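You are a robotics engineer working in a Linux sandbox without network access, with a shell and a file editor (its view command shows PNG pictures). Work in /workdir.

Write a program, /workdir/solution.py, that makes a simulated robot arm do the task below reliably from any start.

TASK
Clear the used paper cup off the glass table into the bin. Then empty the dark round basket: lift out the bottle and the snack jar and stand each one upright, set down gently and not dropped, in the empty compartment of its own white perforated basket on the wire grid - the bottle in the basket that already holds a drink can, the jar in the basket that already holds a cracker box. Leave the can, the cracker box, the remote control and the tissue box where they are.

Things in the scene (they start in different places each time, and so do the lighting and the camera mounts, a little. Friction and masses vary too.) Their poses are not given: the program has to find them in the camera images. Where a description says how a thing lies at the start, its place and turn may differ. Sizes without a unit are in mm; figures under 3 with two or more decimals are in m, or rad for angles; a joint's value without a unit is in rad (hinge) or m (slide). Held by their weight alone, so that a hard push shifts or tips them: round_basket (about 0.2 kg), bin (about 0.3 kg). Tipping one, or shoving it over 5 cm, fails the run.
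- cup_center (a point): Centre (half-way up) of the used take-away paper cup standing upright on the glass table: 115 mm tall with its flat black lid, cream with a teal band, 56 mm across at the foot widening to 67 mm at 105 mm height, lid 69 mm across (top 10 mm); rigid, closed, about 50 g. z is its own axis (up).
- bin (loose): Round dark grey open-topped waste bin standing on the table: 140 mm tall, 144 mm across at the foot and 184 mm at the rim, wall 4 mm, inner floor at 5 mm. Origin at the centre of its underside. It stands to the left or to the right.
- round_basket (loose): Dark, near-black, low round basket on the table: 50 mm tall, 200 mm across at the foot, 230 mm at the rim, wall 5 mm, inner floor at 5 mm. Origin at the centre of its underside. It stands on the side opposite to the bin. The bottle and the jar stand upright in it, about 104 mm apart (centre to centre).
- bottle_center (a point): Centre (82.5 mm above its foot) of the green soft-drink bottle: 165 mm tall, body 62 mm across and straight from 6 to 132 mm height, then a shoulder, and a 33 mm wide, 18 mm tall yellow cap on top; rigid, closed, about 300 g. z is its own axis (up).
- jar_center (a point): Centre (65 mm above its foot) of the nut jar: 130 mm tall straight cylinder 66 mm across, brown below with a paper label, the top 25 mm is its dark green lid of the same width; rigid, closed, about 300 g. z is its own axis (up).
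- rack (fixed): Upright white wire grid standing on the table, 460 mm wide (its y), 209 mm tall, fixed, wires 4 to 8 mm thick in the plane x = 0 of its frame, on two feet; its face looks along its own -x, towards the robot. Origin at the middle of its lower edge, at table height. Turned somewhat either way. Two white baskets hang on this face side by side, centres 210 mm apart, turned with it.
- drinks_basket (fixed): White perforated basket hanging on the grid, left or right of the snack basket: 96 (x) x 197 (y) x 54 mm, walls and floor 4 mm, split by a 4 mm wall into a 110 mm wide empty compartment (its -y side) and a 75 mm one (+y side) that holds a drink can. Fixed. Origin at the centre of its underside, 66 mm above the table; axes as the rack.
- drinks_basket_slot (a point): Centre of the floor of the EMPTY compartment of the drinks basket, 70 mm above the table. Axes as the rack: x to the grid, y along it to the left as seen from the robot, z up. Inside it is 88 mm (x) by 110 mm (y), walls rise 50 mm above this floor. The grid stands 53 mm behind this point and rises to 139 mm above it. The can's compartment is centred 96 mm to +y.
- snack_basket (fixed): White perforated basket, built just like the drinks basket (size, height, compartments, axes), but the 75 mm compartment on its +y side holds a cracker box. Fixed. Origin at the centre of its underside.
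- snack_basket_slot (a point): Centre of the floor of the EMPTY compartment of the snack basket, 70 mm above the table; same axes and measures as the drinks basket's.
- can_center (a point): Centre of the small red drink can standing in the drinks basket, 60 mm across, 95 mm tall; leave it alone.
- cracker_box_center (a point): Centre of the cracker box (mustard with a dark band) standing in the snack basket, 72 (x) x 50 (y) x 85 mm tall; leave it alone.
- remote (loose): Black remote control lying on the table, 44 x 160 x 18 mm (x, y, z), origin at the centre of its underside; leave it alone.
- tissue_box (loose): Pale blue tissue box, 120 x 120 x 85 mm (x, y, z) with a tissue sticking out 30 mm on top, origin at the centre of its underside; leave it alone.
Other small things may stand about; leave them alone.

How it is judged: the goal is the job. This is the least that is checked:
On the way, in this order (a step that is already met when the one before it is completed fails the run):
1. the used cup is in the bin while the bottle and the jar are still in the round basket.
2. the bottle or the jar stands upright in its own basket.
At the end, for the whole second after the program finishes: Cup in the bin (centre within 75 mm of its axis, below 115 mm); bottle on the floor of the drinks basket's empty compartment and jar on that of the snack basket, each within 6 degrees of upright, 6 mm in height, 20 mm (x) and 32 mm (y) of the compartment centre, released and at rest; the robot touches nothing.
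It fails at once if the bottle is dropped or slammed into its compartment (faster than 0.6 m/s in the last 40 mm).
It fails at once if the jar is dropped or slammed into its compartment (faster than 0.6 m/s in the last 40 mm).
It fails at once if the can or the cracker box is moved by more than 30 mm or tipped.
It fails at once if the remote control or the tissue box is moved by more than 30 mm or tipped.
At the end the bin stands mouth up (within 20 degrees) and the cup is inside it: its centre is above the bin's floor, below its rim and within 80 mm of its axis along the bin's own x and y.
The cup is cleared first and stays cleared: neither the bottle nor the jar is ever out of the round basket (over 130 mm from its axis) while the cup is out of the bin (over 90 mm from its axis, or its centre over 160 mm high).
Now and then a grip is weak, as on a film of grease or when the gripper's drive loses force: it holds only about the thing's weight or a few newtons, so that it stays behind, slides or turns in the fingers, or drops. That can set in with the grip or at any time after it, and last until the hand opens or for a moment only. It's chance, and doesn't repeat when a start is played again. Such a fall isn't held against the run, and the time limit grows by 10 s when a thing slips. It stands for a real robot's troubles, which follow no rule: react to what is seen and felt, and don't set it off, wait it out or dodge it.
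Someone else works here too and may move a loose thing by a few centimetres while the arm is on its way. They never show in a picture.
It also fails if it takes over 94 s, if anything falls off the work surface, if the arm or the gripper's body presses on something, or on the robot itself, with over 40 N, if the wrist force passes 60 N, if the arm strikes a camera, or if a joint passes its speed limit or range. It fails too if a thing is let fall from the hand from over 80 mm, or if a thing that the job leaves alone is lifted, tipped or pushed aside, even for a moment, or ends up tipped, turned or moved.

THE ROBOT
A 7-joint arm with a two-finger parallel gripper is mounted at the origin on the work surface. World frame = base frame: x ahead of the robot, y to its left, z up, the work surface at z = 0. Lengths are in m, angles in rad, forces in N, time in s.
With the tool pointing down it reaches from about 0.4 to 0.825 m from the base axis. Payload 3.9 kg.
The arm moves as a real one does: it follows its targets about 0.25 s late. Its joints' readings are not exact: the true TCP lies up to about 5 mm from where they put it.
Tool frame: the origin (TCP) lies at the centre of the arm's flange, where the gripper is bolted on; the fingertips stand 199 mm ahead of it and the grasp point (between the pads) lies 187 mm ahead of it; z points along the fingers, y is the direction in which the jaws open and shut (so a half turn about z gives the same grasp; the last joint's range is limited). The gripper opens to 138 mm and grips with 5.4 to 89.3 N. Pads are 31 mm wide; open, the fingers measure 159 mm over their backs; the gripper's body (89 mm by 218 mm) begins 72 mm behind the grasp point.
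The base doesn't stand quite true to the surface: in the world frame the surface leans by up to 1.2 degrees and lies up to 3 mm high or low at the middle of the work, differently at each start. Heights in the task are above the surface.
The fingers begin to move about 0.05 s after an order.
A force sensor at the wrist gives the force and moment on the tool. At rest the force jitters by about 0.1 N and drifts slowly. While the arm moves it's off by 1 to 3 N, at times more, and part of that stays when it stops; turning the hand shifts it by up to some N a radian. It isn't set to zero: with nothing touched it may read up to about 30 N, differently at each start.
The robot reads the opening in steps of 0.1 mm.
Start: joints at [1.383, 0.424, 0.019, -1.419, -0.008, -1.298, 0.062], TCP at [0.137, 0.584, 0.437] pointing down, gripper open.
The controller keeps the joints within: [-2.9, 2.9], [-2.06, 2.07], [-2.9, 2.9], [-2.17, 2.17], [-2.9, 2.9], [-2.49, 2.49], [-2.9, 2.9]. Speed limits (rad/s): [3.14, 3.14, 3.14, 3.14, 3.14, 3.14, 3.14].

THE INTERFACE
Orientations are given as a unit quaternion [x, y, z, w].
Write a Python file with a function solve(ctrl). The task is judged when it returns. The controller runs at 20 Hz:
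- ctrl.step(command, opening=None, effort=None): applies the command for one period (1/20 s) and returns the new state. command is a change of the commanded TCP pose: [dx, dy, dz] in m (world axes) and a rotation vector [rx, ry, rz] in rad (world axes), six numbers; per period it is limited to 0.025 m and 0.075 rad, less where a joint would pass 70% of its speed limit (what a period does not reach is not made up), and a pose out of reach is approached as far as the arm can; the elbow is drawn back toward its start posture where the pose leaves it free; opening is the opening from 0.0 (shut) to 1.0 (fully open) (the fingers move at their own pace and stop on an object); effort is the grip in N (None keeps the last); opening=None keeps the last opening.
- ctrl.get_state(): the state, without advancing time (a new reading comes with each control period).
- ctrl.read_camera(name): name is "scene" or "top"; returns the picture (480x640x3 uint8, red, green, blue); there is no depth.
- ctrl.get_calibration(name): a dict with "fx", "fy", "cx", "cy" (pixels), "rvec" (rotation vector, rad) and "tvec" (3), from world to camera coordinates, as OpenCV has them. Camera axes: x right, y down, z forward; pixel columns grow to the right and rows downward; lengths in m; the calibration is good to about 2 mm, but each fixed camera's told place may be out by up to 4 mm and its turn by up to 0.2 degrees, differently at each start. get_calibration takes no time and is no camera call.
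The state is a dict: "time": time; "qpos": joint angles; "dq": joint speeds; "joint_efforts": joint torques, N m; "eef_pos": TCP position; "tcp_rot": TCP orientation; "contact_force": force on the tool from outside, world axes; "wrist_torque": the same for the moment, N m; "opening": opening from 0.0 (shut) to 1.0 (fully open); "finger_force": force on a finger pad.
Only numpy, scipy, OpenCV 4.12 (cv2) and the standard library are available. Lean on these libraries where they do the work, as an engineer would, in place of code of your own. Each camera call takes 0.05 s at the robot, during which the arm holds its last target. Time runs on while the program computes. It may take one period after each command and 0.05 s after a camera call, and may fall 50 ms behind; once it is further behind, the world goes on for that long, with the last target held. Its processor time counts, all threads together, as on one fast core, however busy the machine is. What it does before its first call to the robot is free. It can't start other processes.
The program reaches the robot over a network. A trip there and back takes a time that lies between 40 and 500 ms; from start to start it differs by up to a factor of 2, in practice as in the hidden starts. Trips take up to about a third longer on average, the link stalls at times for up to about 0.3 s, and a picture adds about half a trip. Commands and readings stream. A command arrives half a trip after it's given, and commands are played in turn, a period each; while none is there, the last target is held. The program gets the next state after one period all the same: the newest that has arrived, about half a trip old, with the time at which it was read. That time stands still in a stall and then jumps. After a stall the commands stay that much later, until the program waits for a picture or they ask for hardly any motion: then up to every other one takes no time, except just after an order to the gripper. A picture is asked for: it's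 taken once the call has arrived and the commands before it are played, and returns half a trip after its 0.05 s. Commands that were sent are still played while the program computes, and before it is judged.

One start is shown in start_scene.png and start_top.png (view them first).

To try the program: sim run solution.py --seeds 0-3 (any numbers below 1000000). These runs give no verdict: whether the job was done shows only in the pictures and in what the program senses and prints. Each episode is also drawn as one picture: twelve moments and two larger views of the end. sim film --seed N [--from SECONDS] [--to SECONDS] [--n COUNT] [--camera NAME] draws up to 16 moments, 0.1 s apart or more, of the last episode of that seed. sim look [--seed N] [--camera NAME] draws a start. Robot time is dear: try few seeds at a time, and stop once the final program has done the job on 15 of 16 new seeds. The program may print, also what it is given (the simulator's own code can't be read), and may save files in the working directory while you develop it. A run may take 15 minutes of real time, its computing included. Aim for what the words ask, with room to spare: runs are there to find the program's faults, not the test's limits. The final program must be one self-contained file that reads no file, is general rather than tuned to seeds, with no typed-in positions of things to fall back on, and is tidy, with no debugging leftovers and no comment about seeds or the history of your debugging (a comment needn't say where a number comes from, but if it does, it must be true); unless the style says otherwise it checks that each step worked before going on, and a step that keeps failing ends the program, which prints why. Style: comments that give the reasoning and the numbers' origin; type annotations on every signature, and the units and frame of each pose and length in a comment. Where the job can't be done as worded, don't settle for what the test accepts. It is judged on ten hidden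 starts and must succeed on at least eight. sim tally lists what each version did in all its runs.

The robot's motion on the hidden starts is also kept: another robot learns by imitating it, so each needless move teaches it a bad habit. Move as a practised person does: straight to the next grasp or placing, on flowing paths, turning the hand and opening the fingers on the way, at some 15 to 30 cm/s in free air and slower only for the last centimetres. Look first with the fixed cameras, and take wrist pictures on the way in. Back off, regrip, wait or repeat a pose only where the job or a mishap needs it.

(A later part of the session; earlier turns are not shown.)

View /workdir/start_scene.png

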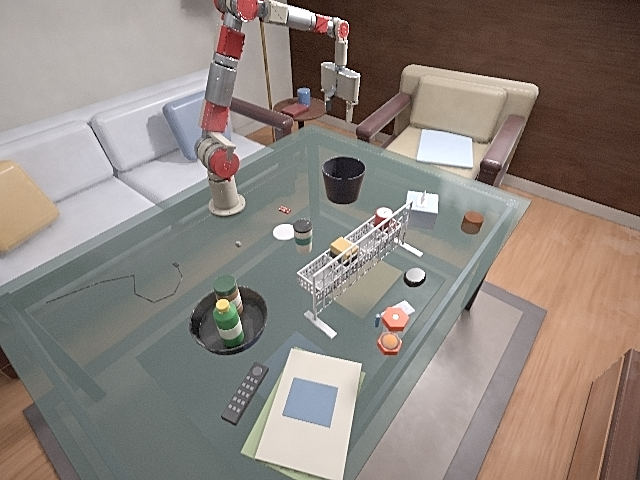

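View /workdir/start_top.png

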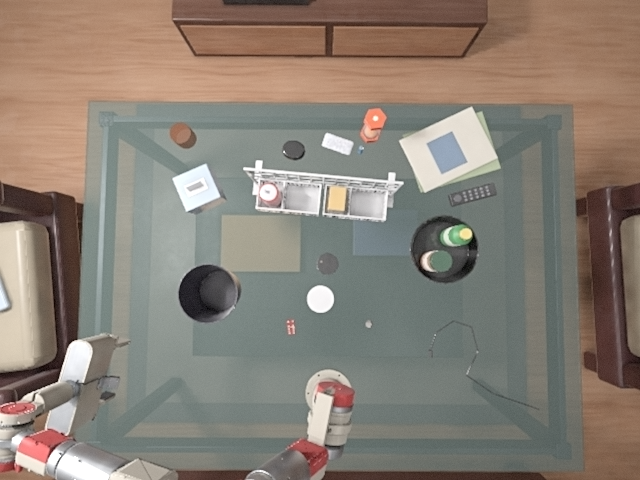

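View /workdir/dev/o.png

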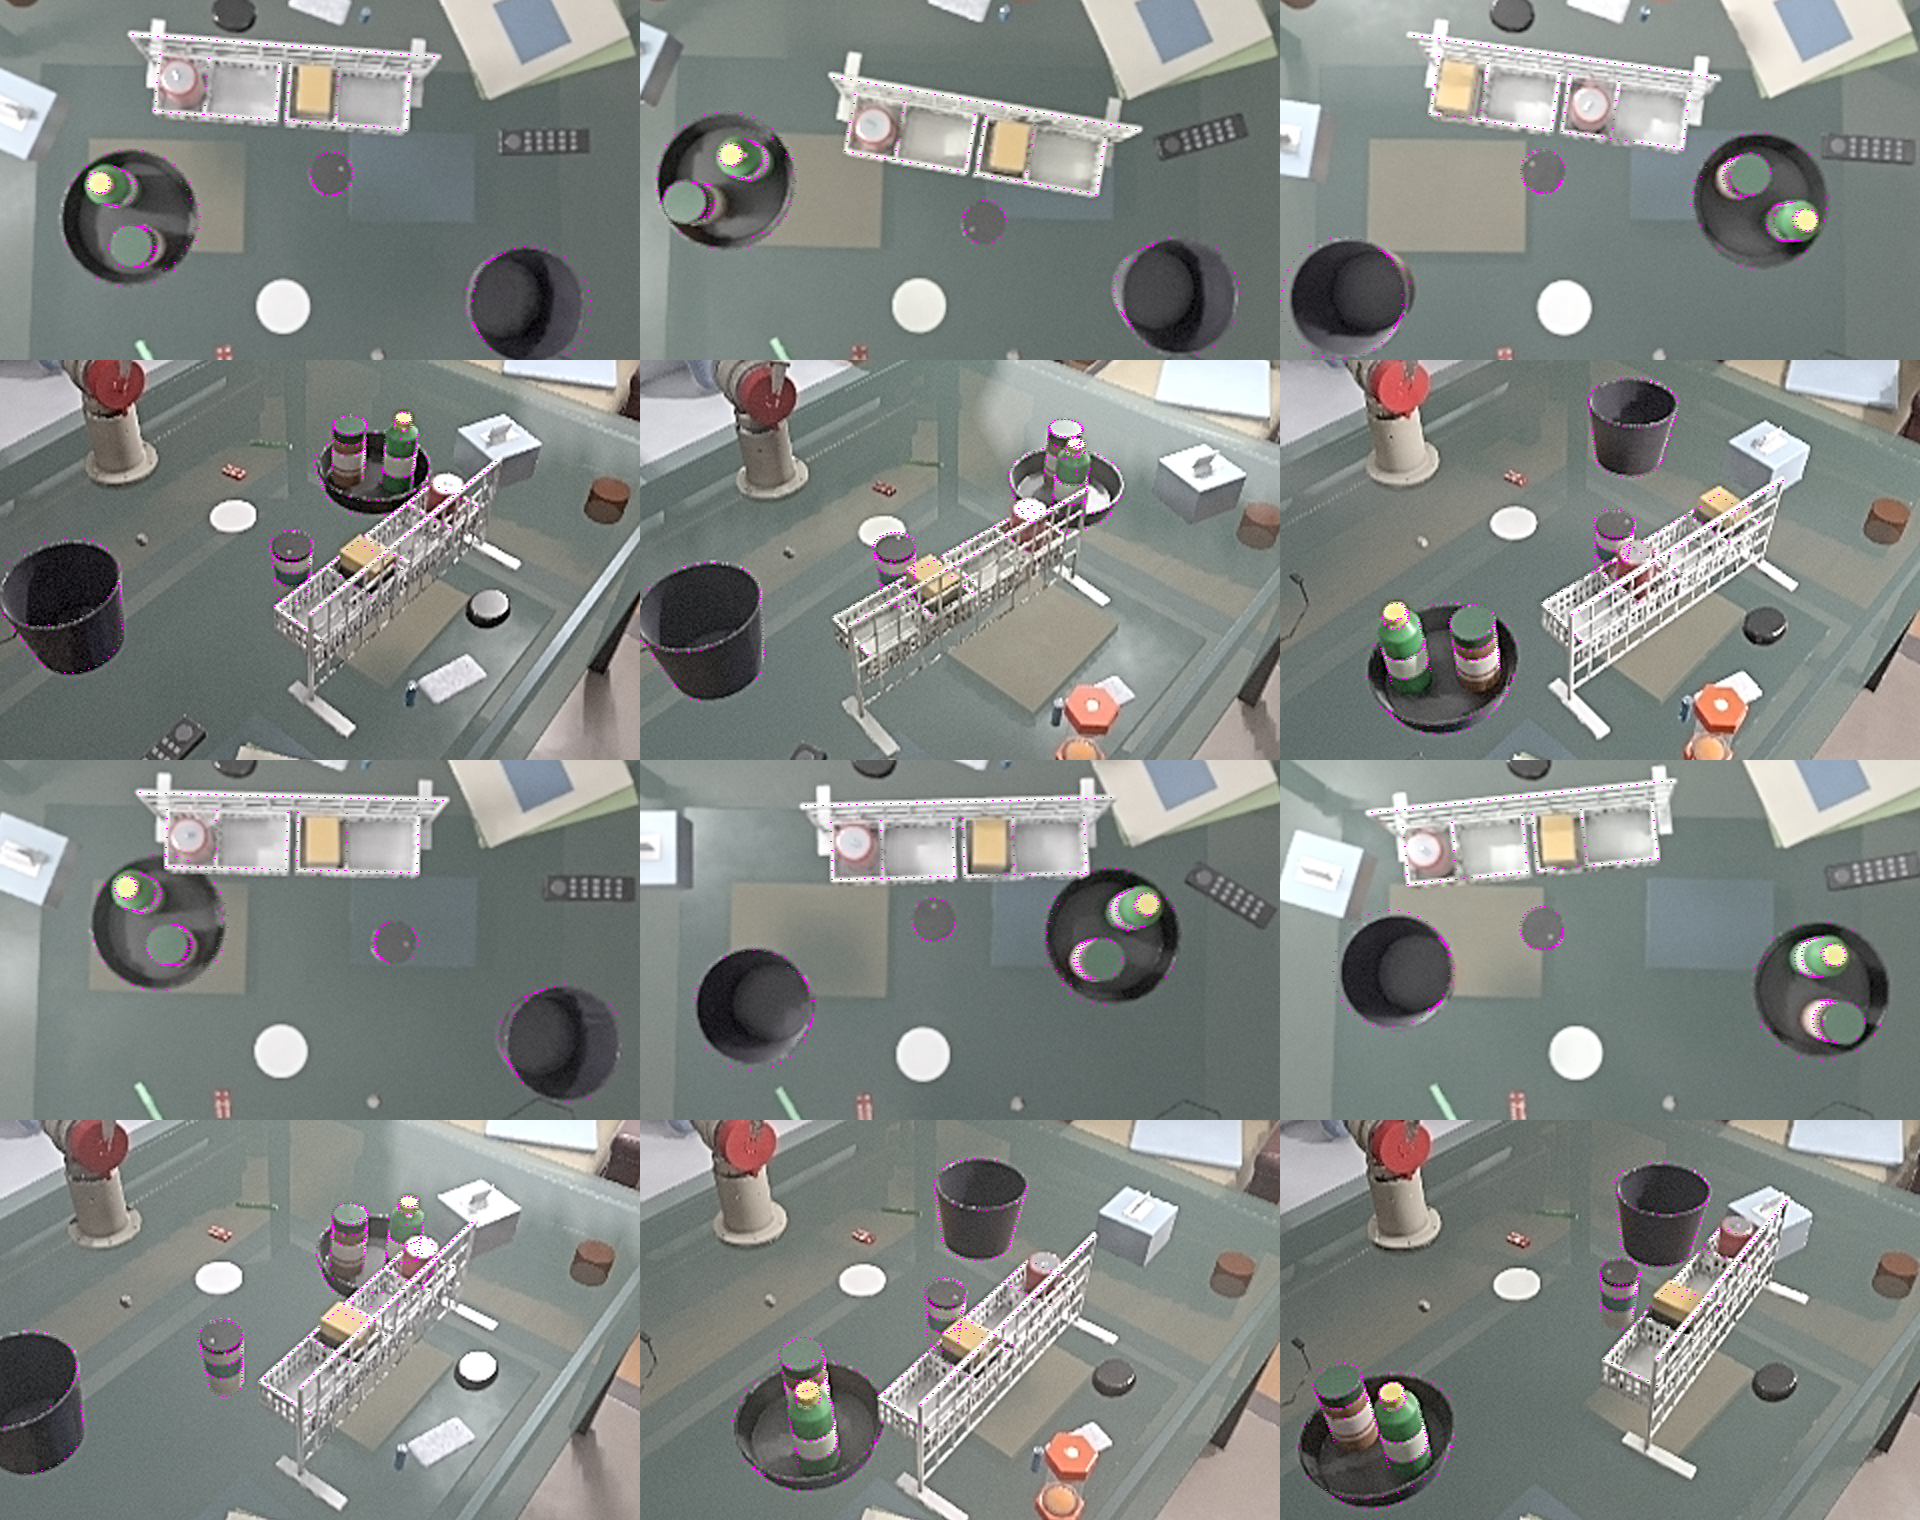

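```bash
cd /workdir; cat > dev/m0.py <<'E'
import numpy as np, pickle
from scipy.spatial.transform import Rotation as R
def solve(ctrl):
    s=ctrl.get_state();p=s['eef_pos'].copy();r=R.from_quat(s['tcp_rot']);L=[];pics=[]
    def st(q,rr,**k):
        nonlocal p,r
        s=ctrl.step(np.r_[q-p,(rr*r.inv()).as_rotvec()],**k);p=q;r=rr;L.append((p.copy(),r.as_quat(),s));return s
    def go(g,yaw,T,hold=15,**k):
        a=p.copy();r0=r;d=(R.from_euler('z',yaw)*R.from_euler('x',np.pi)*r0.inv()).as_rotvec();n=int(T*20);g=np.array(g)+[0,0,.187]
        for i in range(1,n+hold+1):
            u=min(1,i/n);u=u*u*(3-2*u);s=st(a+(g-a)*u,R.from_rotvec(d*u)*r0,**k)
        print(len(L),s['time'],((s['eef_pos']-p)*1e3).round(1),np.degrees((R.from_quat(s['tcp_rot'])*r.inv()).as_rotvec()).round(2),s['qpos'].round(2),s['contact_force'].round(1),s['opening'],s['finger_force'])
    def pic(): pics.append((ctrl.read_camera('scene'),ctrl.read_camera('top'),ctrl.get_state()))
    go([.533,-.104,.17],0,3.2);pic()
    go([.533,-.104,.092],0,.8)
    go([.533,-.104,.092],0,.1,20,opening=0.,effort=15.);pic()
    go([.533,-.104,.14],0,.6)
    go([.533,-.104,.105],0,.6,5)
    s0=ctrl.get_state()['contact_force'][2]
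    for i in range(40):
        s=st(p-[0,0,.001],r)
        if s['contact_force'][2]-s0>5:break
    go(p-[0,0,.187],0,.1,15)
    go(p-[0,0,.187],0,.1,12,opening=.7)
    go([.533,-.104,.26],0,1,0)
    go([.66,-.05,.28],0,1);pic()
    go([.33,-.3,.28],0,2);pic()
    pickle.dump((L,pics),open('data/m0.pkl','wb'))
E
sim run dev/m0.py --seeds 0; cat > dev/a0.py <<'E'
import pickle,numpy as np,cv2
L,P=pickle.load(open('data/m0.pkl','rb'))
for i,(p,q,s) in enumerate(L):
    if (i<80 and i%4==0) or 105<i<125 or 150<i<240: print(i,'%.2f'%s['time'],(p*1e3).round(1),((s['eef_pos']-p)*1e3).round(1),s['contact_force'].round(1),round(s['opening']*138,1),round(s['finger_force'],1))
cv2.imwrite('dev/o.png',np.vstack([np.hstack([cv2.resize(p[k][60:340,180:460,::-1],None,fx=1.8,fy=1.8,interpolation=2) for p in P]) for k in(0,1)]))
E
python3 dev/a0.py
```

View /workdir/dev/o.png

```text
seed 0: ran (20.7 s)
  peaks (forces smoothed over 0.04 s; joint_speed as a share of its limit): {'wrist_N': 28.78, 'joint_speed': 0.23}
  printed:
    79 3.875 [5.7 0.  4.9] [-0.4  -0.22 -0.18] [ 0.11  0.46 -0.34 -1.62  0.16 -1.09 -0.27] [  8.7  12.2 -23.4] 1.0000436109899693 0.0
    110 6.0417 [ 4.7 -3.5  5.7] [-0.41 -0.37 -0.53] [ 0.01  0.51 -0.2  -1.73  0.12 -0.9  -0.23] [  8.8  12.2 -23.4] 1.0000436109899693 0.0
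    132 7.1333 [ 4.5 -3.5  6.6] [-0.41 -0.47 -0.54] [-0.03  0.5  -0.15 -1.74  0.08 -0.9  -0.2 ] [  8.3  12.6 -24.2] 0.49249890972525073 15.874218419194221
    159 9.05 [ 4.5 -3.5  6.2] [-0.41 -0.45 -0.54] [-0.06  0.43 -0.11 -1.7   0.05 -1.   -0.17] [  8.3  11.9 -24.2] 0.49249890972525073 15.874596331268549
    176 9.9 [ 4.7 -3.5 16.8] [-0.42 -0.54 -0.52] [-0.07  0.46 -0.09 -1.73  0.04 -0.95 -0.17] [  8.2  12.4 -24.3] 0.49249890972525073 15.87954718619585
    217 11.95 [ 6.4 -4.1 12.9] [-0.6  -1.   -0.68] [-0.09  0.49 -0.06 -1.76  0.03 -0.87 -0.15] [ 5.6 14.3  3.9] 0.49249890972525073 14.999125599861145
    231 12.6583 [ 4.9 -3.6  6.2] [-0.42 -0.57 -0.63] [-0.09  0.49 -0.06 -1.77  0.03 -0.87 -0.15] [  8.8  12.2 -23.6] 0.7001308329699083 0.0
    251 13.6333 [  4.2  -3.4 -66.6] [-0.35 -0.04 -0.48] [-0.1   0.38 -0.05 -1.65  0.01 -1.12 -0.14] [  7.8  12.1 -24.2] 0.7001308329699083 0.0
    286 15.375 [ 4.1 -3.9  6.8] [-0.42 -0.52 -0.56] [-0.06  0.54  0.05 -1.15 -0.03 -1.45 -0.  ] [  8.6  11.8 -23.3] 0.7001308329699083 0.0
    341 18.7167 [ 6.1 -1.7  6.6] [-0.34 -0.49 -0.27] [-0.51  0.14 -0.17 -1.71  0.03 -1.28 -0.68] [  8.4  12.3 -23.4] 0.7001308329699083 0.0
seed 0 drawn, picture: /workdir/pics/film_23_0.png
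1 run
0 0.00 [132.4 587.2 430.6] [-0.3  0.5  0.1] [  7.2  13.7 -22.9] 138.0 0.0
4 0.17 [139.1 575.7 429.4] [-6.9 12.3  1.6] [  7.3  14.1 -22.9] 138.0 0.0
8 0.38 [153.7 550.5 426.7] [-21.1  36.7   5.3] [  6.1  14.1 -23.4] 138.0 0.0
12 0.57 [175.  513.7 422.8] [-31.8  59.2  12.3] [  6.1  15.4 -24.6] 138.0 0.0
16 0.77 [202.  467.2 417.8] [-44.5  81.8  15.9] [  5.2  14.  -21.9] 138.0 0.0
20 0.97 [233.3 413.2 412.1] [-55.  101.   18.6] [  5.8  13.6 -24.6] 138.0 0.0
24 1.18 [267.8 353.5 405.7] [-61.8 113.9  20.5] [  7.5  13.5 -23.3] 138.0 0.0
28 1.36 [304.5 290.4 399. ] [-69.8 128.8  22.4] [  7.4  16.6 -24.7] 138.0 0.0
32 1.58 [342.  225.7 392.1] [-68.5 127.6  22.5] [  7.6  14.9 -23. ] 138.0 0.0
36 1.77 [379.2 161.5 385.3] [-70.6 131.9  22.9] [  7.4  15.  -24.2] 138.0 0.0
40 1.98 [414.9  99.8 378.7] [-69.3 129.4  23.2] [  8.1  12.4 -24. ] 138.0 0.0
44 2.17 [448.   42.7 372.6] [-67.2 121.7  23. ] [  7.4  13.5 -23.1] 138.0 0.0
48 2.38 [477.3  -7.8 367.2] [-64.8 110.2  19.6] [  7.1  12.5 -23.5] 138.0 0.0
52 2.57 [501.5 -49.7 362.8] [-57.1  98.1  18.6] [  8.8  12.3 -22.9] 138.0 0.0
56 2.77 [519.7 -81.  359.5] [-45.6  77.9  16.9] [ 10.1  14.5 -25.1] 138.0 0.0
60 2.98 [530.4 -99.6 357.5] [-32.   48.1  14.9] [  9.3  12.1 -23.5] 138.0 0.0
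64 3.18 [ 533. -104.  357.] [-16.8  15.5  12. ] [  8.4  10.9 -23.8] 138.0 0.0
68 3.37 [ 533. -104.  357.] [-5.7 -1.   9.7] [  8.5  10.4 -23.6] 138.0 0.0
72 3.58 [ 533. -104.  357.] [ 1.8 -3.6  7.4] [  8.5  12.1 -23.7] 138.0 0.0
76 3.78 [ 533. -104.  357.] [ 4.5 -1.8  5.8] [  8.4  11.9 -23.3] 138.0 0.0
106 5.89 [ 533. -104.  279.] [ 4.7 -3.5  7. ] [  8.8  12.  -23.3] 138.0 0.0
107 5.93 [ 533. -104.  279.] [ 4.6 -3.5  6.6] [  9.   12.3 -23.3] 138.0 0.0
108 5.97 [ 533. -104.  279.] [ 4.7 -3.5  6.3] [  9.1  12.  -23.1] 138.0 0.0
109 6.04 [ 533. -104.  279.] [ 4.7 -3.5  5.7] [  8.8  12.2 -23.4] 138.0 0.0
110 6.08 [ 533. -104.  279.] [ 4.7 -3.5  5.5] [  8.7  12.6 -23.4] 138.0 0.0
111 6.13 [ 533. -104.  279.] [ 4.7 -3.5  5.1] [  8.5  12.3 -23.7] 138.0 0.0
112 6.18 [ 533. -104.  279.] [ 4.7 -3.5  4.7] [  8.7  12.4 -23.4] 138.0 0.0
113 6.24 [ 533. -104.  279.] [ 4.8 -3.5  4.4] [  8.6  12.2 -23.6] 138.0 0.0
114 6.27 [ 533. -104.  279.] [ 4.8 -3.5  4.2] [  8.5  12.  -23.7] 137.6 0.0
115 6.34 [ 533. -104.  279.] [ 4.8 -3.5  3.8] [  8.9  12.3 -23.9] 125.1 0.0
116 6.38 [ 533. -104.  279.] [ 4.7 -3.5  3.8] [  8.9  12.4 -23.9] 117.0 0.0
117 6.43 [ 533. -104.  279.] [ 4.7 -3.5  4.3] [  8.5  12.2 -23.6] 101.9 0.0
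118 6.49 [ 533. -104.  279.] [ 4.7 -3.5  4.8] [  8.5  12.5 -22.6] 86.1 0.3
119 6.53 [ 533. -104.  279.] [ 4.7 -3.4  5.1] [  8.6  11.9 -23.7] 77.1 0.0
120 6.58 [ 533. -104.  279.] [ 4.6 -3.5  5.4] [  8.4  12.1 -23.8] 68.0 15.9
121 6.63 [ 533. -104.  279.] [ 4.6 -3.6  5.6] [  8.4  12.3 -24. ] 68.0 15.9
122 6.69 [ 533. -104.  279.] [ 4.6 -3.5  5.9] [  8.9  12.6 -24. ] 68.0 15.9
123 6.72 [ 533. -104.  279.] [ 4.6 -3.5  6. ] [  8.8  12.5 -24. ] 68.0 15.9
124 6.78 [ 533. -104.  279.] [ 4.5 -3.5  6.2] [  8.5  12.4 -24.2] 68.0 15.9
151 8.70 [ 533. -104.  327.] [ 4.4 -3.5  3.2] [  8.5  11.9 -23.6] 68.0 15.9
152 8.75 [ 533. -104.  327.] [ 4.4 -3.5  4.2] [  9.   12.4 -23.9] 68.0 15.9
153 8.81 [ 533. -104.  327.] [ 4.4 -3.5  5. ] [  8.8  12.3 -24.3] 68.0 15.9
154 8.86 [ 533. -104.  327.] [ 4.4 -3.5  5.4] [  8.5  12.3 -24.4] 68.0 15.9
155 8.90 [ 533. -104.  327.] [ 4.4 -3.5  5.7] [  8.6  12.2 -24.2] 68.0 15.9
156 8.96 [ 533. -104.  327.] [ 4.5 -3.5  5.9] [  8.5  12.  -24.1] 68.0 15.9
157 8.99 [ 533. -104.  327.] [ 4.5 -3.5  6. ] [  8.5  12.  -23.9] 68.0 15.9
158 9.05 [ 533. -104.  327.] [ 4.5 -3.5  6.2] [  8.3  11.9 -24.2] 68.0 15.9
159 9.10 [ 533.  -104.   326.3] [ 4.6 -3.5  7. ] [  8.3  12.1 -24.2] 68.0 15.9
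160 9.14 [ 533.  -104.   324.4] [ 4.6 -3.5  9. ] [  8.5  12.1 -24. ] 68.0 15.9
161 9.19 [ 533.  -104.   321.5] [ 4.7 -3.5 12. ] [  8.5  11.9 -24. ] 68.0 15.9
162 9.26 [ 533.  -104.   317.9] [ 4.8 -3.5 15.7] [  8.4  12.  -23.9] 68.0 15.9
163 9.30 [ 533.  -104.   313.8] [ 4.8 -3.5 19.9] [  8.5  12.  -24. ] 68.0 15.9
164 9.34 [ 533.  -104.   309.5] [ 4.9 -3.5 24.3] [  8.7  12.2 -23.9] 68.0 15.9
165 9.41 [ 533.  -104.   305.2] [ 5.  -3.5 28.6] [  8.5  12.1 -23.8] 68.0 15.9
166 9.45 [ 533.  -104.   301.1] [ 5.1 -3.5 32.6] [  8.4  12.1 -24.1] 68.0 15.9
167 9.45 [ 533.  -104.   297.5] [ 5.1 -3.5 36.2] [  8.4  12.1 -24.1] 68.0 15.9
168 9.54 [ 533.  -104.   294.6] [ 5.8 -3.6 38.9] [  8.2  12.2 -24.2] 68.0 15.9
169 9.57 [ 533.  -104.   292.7] [ 6.4 -3.7 40.4] [  9.1  12.1 -23.3] 68.0 15.9
170 9.65 [ 533. -104.  292.] [ 7.1 -3.9 37.3] [ 11.1  10.8 -23.5] 68.0 15.9
171 9.70 [ 533. -104.  292.] [ 6.4 -3.7 33. ] [  9.1  12.2 -24.5] 68.0 15.9
172 9.75 [ 533. -104.  292.] [ 5.3 -3.6 28.8] [  8.7  11.7 -23.8] 68.0 15.9
173 9.80 [ 533. -104.  292.] [ 4.4 -3.5 24.5] [  7.5  12.5 -23.7] 68.0 15.9
174 9.82 [ 533. -104.  292.] [ 4.3 -3.5 22.3] [  8.4  12.4 -24.2] 68.0 15.9
175 9.90 [ 533. -104.  292.] [ 4.7 -3.5 16.8] [  8.2  12.4 -24.3] 68.0 15.9
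176 9.94 [ 533. -104.  291.] [ 4.6 -3.5 15.3] [  8.4  12.5 -24.6] 68.0 15.9
177 10.00 [ 533. -104.  290.] [ 4.5 -3.5 13.5] [  8.3  12.4 -24.8] 68.0 15.9
178 10.05 [ 533. -104.  289.] [ 4.6 -3.5 13. ] [  8.3  12.8 -24.5] 68.0 15.9
179 10.11 [ 533. -104.  288.] [ 4.6 -3.4 12.7] [  8.7  12.4 -24. ] 68.0 15.9
180 10.16 [ 533. -104.  287.] [ 4.6 -3.5 13. ] [  8.7  12.8 -24.2] 68.0 15.9
181 10.21 [ 533. -104.  286.] [ 4.6 -3.5 13.6] [  8.5  12.4 -24. ] 68.0 15.9
182 10.26 [ 533. -104.  285.] [ 4.6 -3.5 14.1] [  8.4  12.2 -24. ] 68.0 15.9
183 10.30 [ 533. -104.  284.] [ 4.6 -3.5 14.5] [  8.9  11.9 -23.7] 68.0 15.9
184 10.34 [ 533. -104.  283.] [ 4.6 -3.5 14.9] [  8.6  12.  -24. ] 68.0 15.9
185 10.38 [ 533. -104.  282.] [ 4.6 -3.5 15.2] [  8.5  12.2 -23.9] 68.0 15.9
186 10.46 [ 533. -104.  281.] [ 4.6 -3.5 14.9] [  8.8  12.5 -24.3] 68.0 15.9
187 10.49 [ 533. -104.  280.] [ 4.6 -3.5 15.3] [  8.8  12.2 -24. ] 68.0 15.9
188 10.56 [ 533. -104.  279.] [ 4.6 -3.5 15. ] [  8.7  12.3 -23.8] 68.0 15.9
189 10.60 [ 533. -104.  278.] [ 4.6 -3.5 15.2] [  8.9  12.1 -23.8] 68.0 15.9
190 10.66 [ 533. -104.  277.] [ 4.6 -3.5 15. ] [  9.2  11.7 -23.6] 68.0 15.9
191 10.69 [ 533. -104.  276.] [ 4.6 -3.5 15.4] [  9.2  12.  -23.5] 68.0 15.9
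192 10.74 [ 533. -104.  275.] [ 4.6 -3.5 15.4] [  8.8  11.9 -23.6] 68.0 15.9
193 10.80 [ 533. -104.  274.] [ 4.6 -3.5 15.2] [  8.2  11.8 -23.6] 68.0 15.9
194 10.85 [ 533. -104.  273.] [ 4.6 -3.5 15.2] [  8.3  12.  -23.9] 68.0 15.9
195 10.91 [ 533. -104.  272.] [ 4.6 -3.5 15.1] [  9.   12.1 -23.9] 68.0 15.9
196 10.95 [ 533. -104.  271.] [ 4.6 -3.5 15.2] [  9.   12.1 -24.2] 68.0 15.9
197 10.99 [ 533. -104.  270.] [ 4.6 -3.5 15.4] [  8.7  12.2 -24.3] 68.0 15.9
198 11.04 [ 533. -104.  269.] [ 4.6 -3.5 15.4] [  8.9  12.  -24. ] 68.0 15.9
199 11.10 [ 533. -104.  268.] [ 4.9 -3.5 16.2] [  8.   12.3 -17.3] 68.0 15.7
200 11.15 [ 533. -104.  268.] [ 5.1 -3.6 16.1] [  6.7  13.2 -12. ] 68.0 15.6
201 11.20 [ 533. -104.  268.] [ 5.3 -3.8 16. ] [ 6.1 13.7 -7.7] 68.0 15.5
202 11.25 [ 533. -104.  268.] [ 5.5 -3.9 16. ] [ 5.4 13.9 -2.9] 68.0 15.4
203 11.31 [ 533. -104.  268.] [ 5.7 -4.  15.9] [ 4.9 13.7  2.7] 68.0 15.2
204 11.33 [ 533. -104.  268.] [ 5.8 -4.1 15.9] [ 3.7 14.1  4.4] 68.0 15.2
205 11.40 [ 533. -104.  268.] [ 6.  -4.1 15.1] [ 4.9 13.8  1.9] 68.0 15.0
206 11.44 [ 533. -104.  268.] [ 6.1 -4.1 14.5] [ 5.1 13.7  1.5] 68.0 15.0
207 11.50 [ 533. -104.  268.] [ 6.2 -4.2 14. ] [ 4.7 14.3  4.6] 68.0 15.0
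208 11.53 [ 533. -104.  268.] [ 6.2 -4.1 14. ] [ 4.1 14.   3.1] 68.0 15.0
209 11.60 [ 533. -104.  268.] [ 6.4 -4.1 13.3] [ 5.3 14.2  4.2] 68.0 15.0
210 11.65 [ 533. -104.  268.] [ 6.3 -4.1 13.3] [ 5.2 14.3  4.8] 68.0 15.0
211 11.69 [ 533. -104.  268.] [ 6.3 -4.1 13.3] [ 4.9 14.3  5.5] 68.0 15.0
212 11.73 [ 533. -104.  268.] [ 6.4 -4.1 13.3] [ 5.  14.4  5.9] 68.0 15.0
213 11.80 [ 533. -104.  268.] [ 6.4 -4.2 12.9] [ 5.8 14.2  3.5] 68.0 15.0
214 11.86 [ 533. -104.  268.] [ 6.4 -4.1 12.9] [ 5.6 14.2  3.8] 68.0 15.0
215 11.90 [ 533. -104.  268.] [ 6.4 -4.1 12.9] [ 5.7 14.3  3.3] 68.0 15.0
216 11.95 [ 533. -104.  268.] [ 6.4 -4.1 12.9] [ 5.6 14.3  3.9] 68.0 15.0
217 12.01 [ 533. -104.  268.] [ 6.5 -4.1 12.9] [ 5.3 14.3  4.3] 68.0 15.0
218 12.06 [ 533. -104.  268.] [ 6.5 -4.2 12.9] [ 5.2 14.5  4.6] 68.0 15.0
219 12.10 [ 533. -104.  268.] [ 6.5 -4.2 12.9] [ 5.  14.4  4.6] 68.0 15.0
220 12.15 [ 533. -104.  268.] [ 6.5 -4.2 12.9] [ 5.  14.5  5. ] 68.0 15.0
221 12.19 [ 533. -104.  268.] [ 6.5 -4.2 12.9] [ 4.8 14.5  5.2] 68.0 15.0
222 12.25 [ 533. -104.  268.] [ 6.7 -4.   8.8] [ 11.2  12.4 -26. ] 73.9 0.0
223 12.31 [ 533. -104.  268.] [ 4.8 -3.5  6.9] [  8.9  12.  -24.4] 86.8 0.0
224 12.36 [ 533. -104.  268.] [ 4.4 -3.6  6.9] [  8.1  12.5 -23. ] 93.2 0.0
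225 12.40 [ 533. -104.  268.] [ 4.9 -3.7  6.3] [  8.1  12.2 -25.1] 95.2 0.0
226 12.45 [ 533. -104.  268.] [ 5.3 -3.7  6.5] [  8.4  12.3 -22.9] 96.1 0.0
227 12.51 [ 533. -104.  268.] [ 5.4 -3.7  6.4] [  9.1  12.5 -23.7] 96.5 0.0
228 12.56 [ 533. -104.  268.] [ 5.2 -3.7  6.3] [  8.7  12.7 -23.6] 96.6 0.0
229 12.58 [ 533. -104.  268.] [ 5.1 -3.6  6.4] [  8.8  12.5 -23.4] 96.6 0.0
230 12.66 [ 533. -104.  268.] [ 4.9 -3.6  6.2] [  8.8  12.2 -23.6] 96.6 0.0
231 12.69 [ 533.  -104.   269.3] [ 4.8 -3.5  5. ] [  8.6  12.2 -23.6] 96.6 0.0
232 12.75 [ 533. -104.  273.] [ 4.8 -3.5  1.3] [  8.6  12.3 -23.3] 96.6 0.0
233 12.80 [ 533.  -104.   278.9] [ 4.7 -3.5 -4.6] [  8.8  12.6 -23.6] 96.6 0.0
234 12.85 [ 533.  -104.   286.6] [  4.8  -3.5 -12.3] [  8.8  12.4 -23.3] 96.6 0.0
235 12.90 [ 533. -104.  296.] [  4.7  -3.5 -21.7] [  8.9  12.3 -23.5] 96.6 0.0
236 12.95 [ 533.  -104.   306.7] [  4.7  -3.5 -32.4] [  8.9  12.  -23.3] 96.6 0.0
237 13.00 [ 533.  -104.   318.4] [  4.5  -3.5 -44.2] [  9.3  11.9 -23.3] 96.6 0.0
238 13.05 [ 533. -104.  331.] [  4.   -3.4 -56.8] [  9.2  11.9 -23.4] 96.6 0.0
239 13.11 [ 533.  -104.   344.1] [  3.   -3.3 -68.7] [  9.2  12.8 -24.6] 96.6 0.0
```

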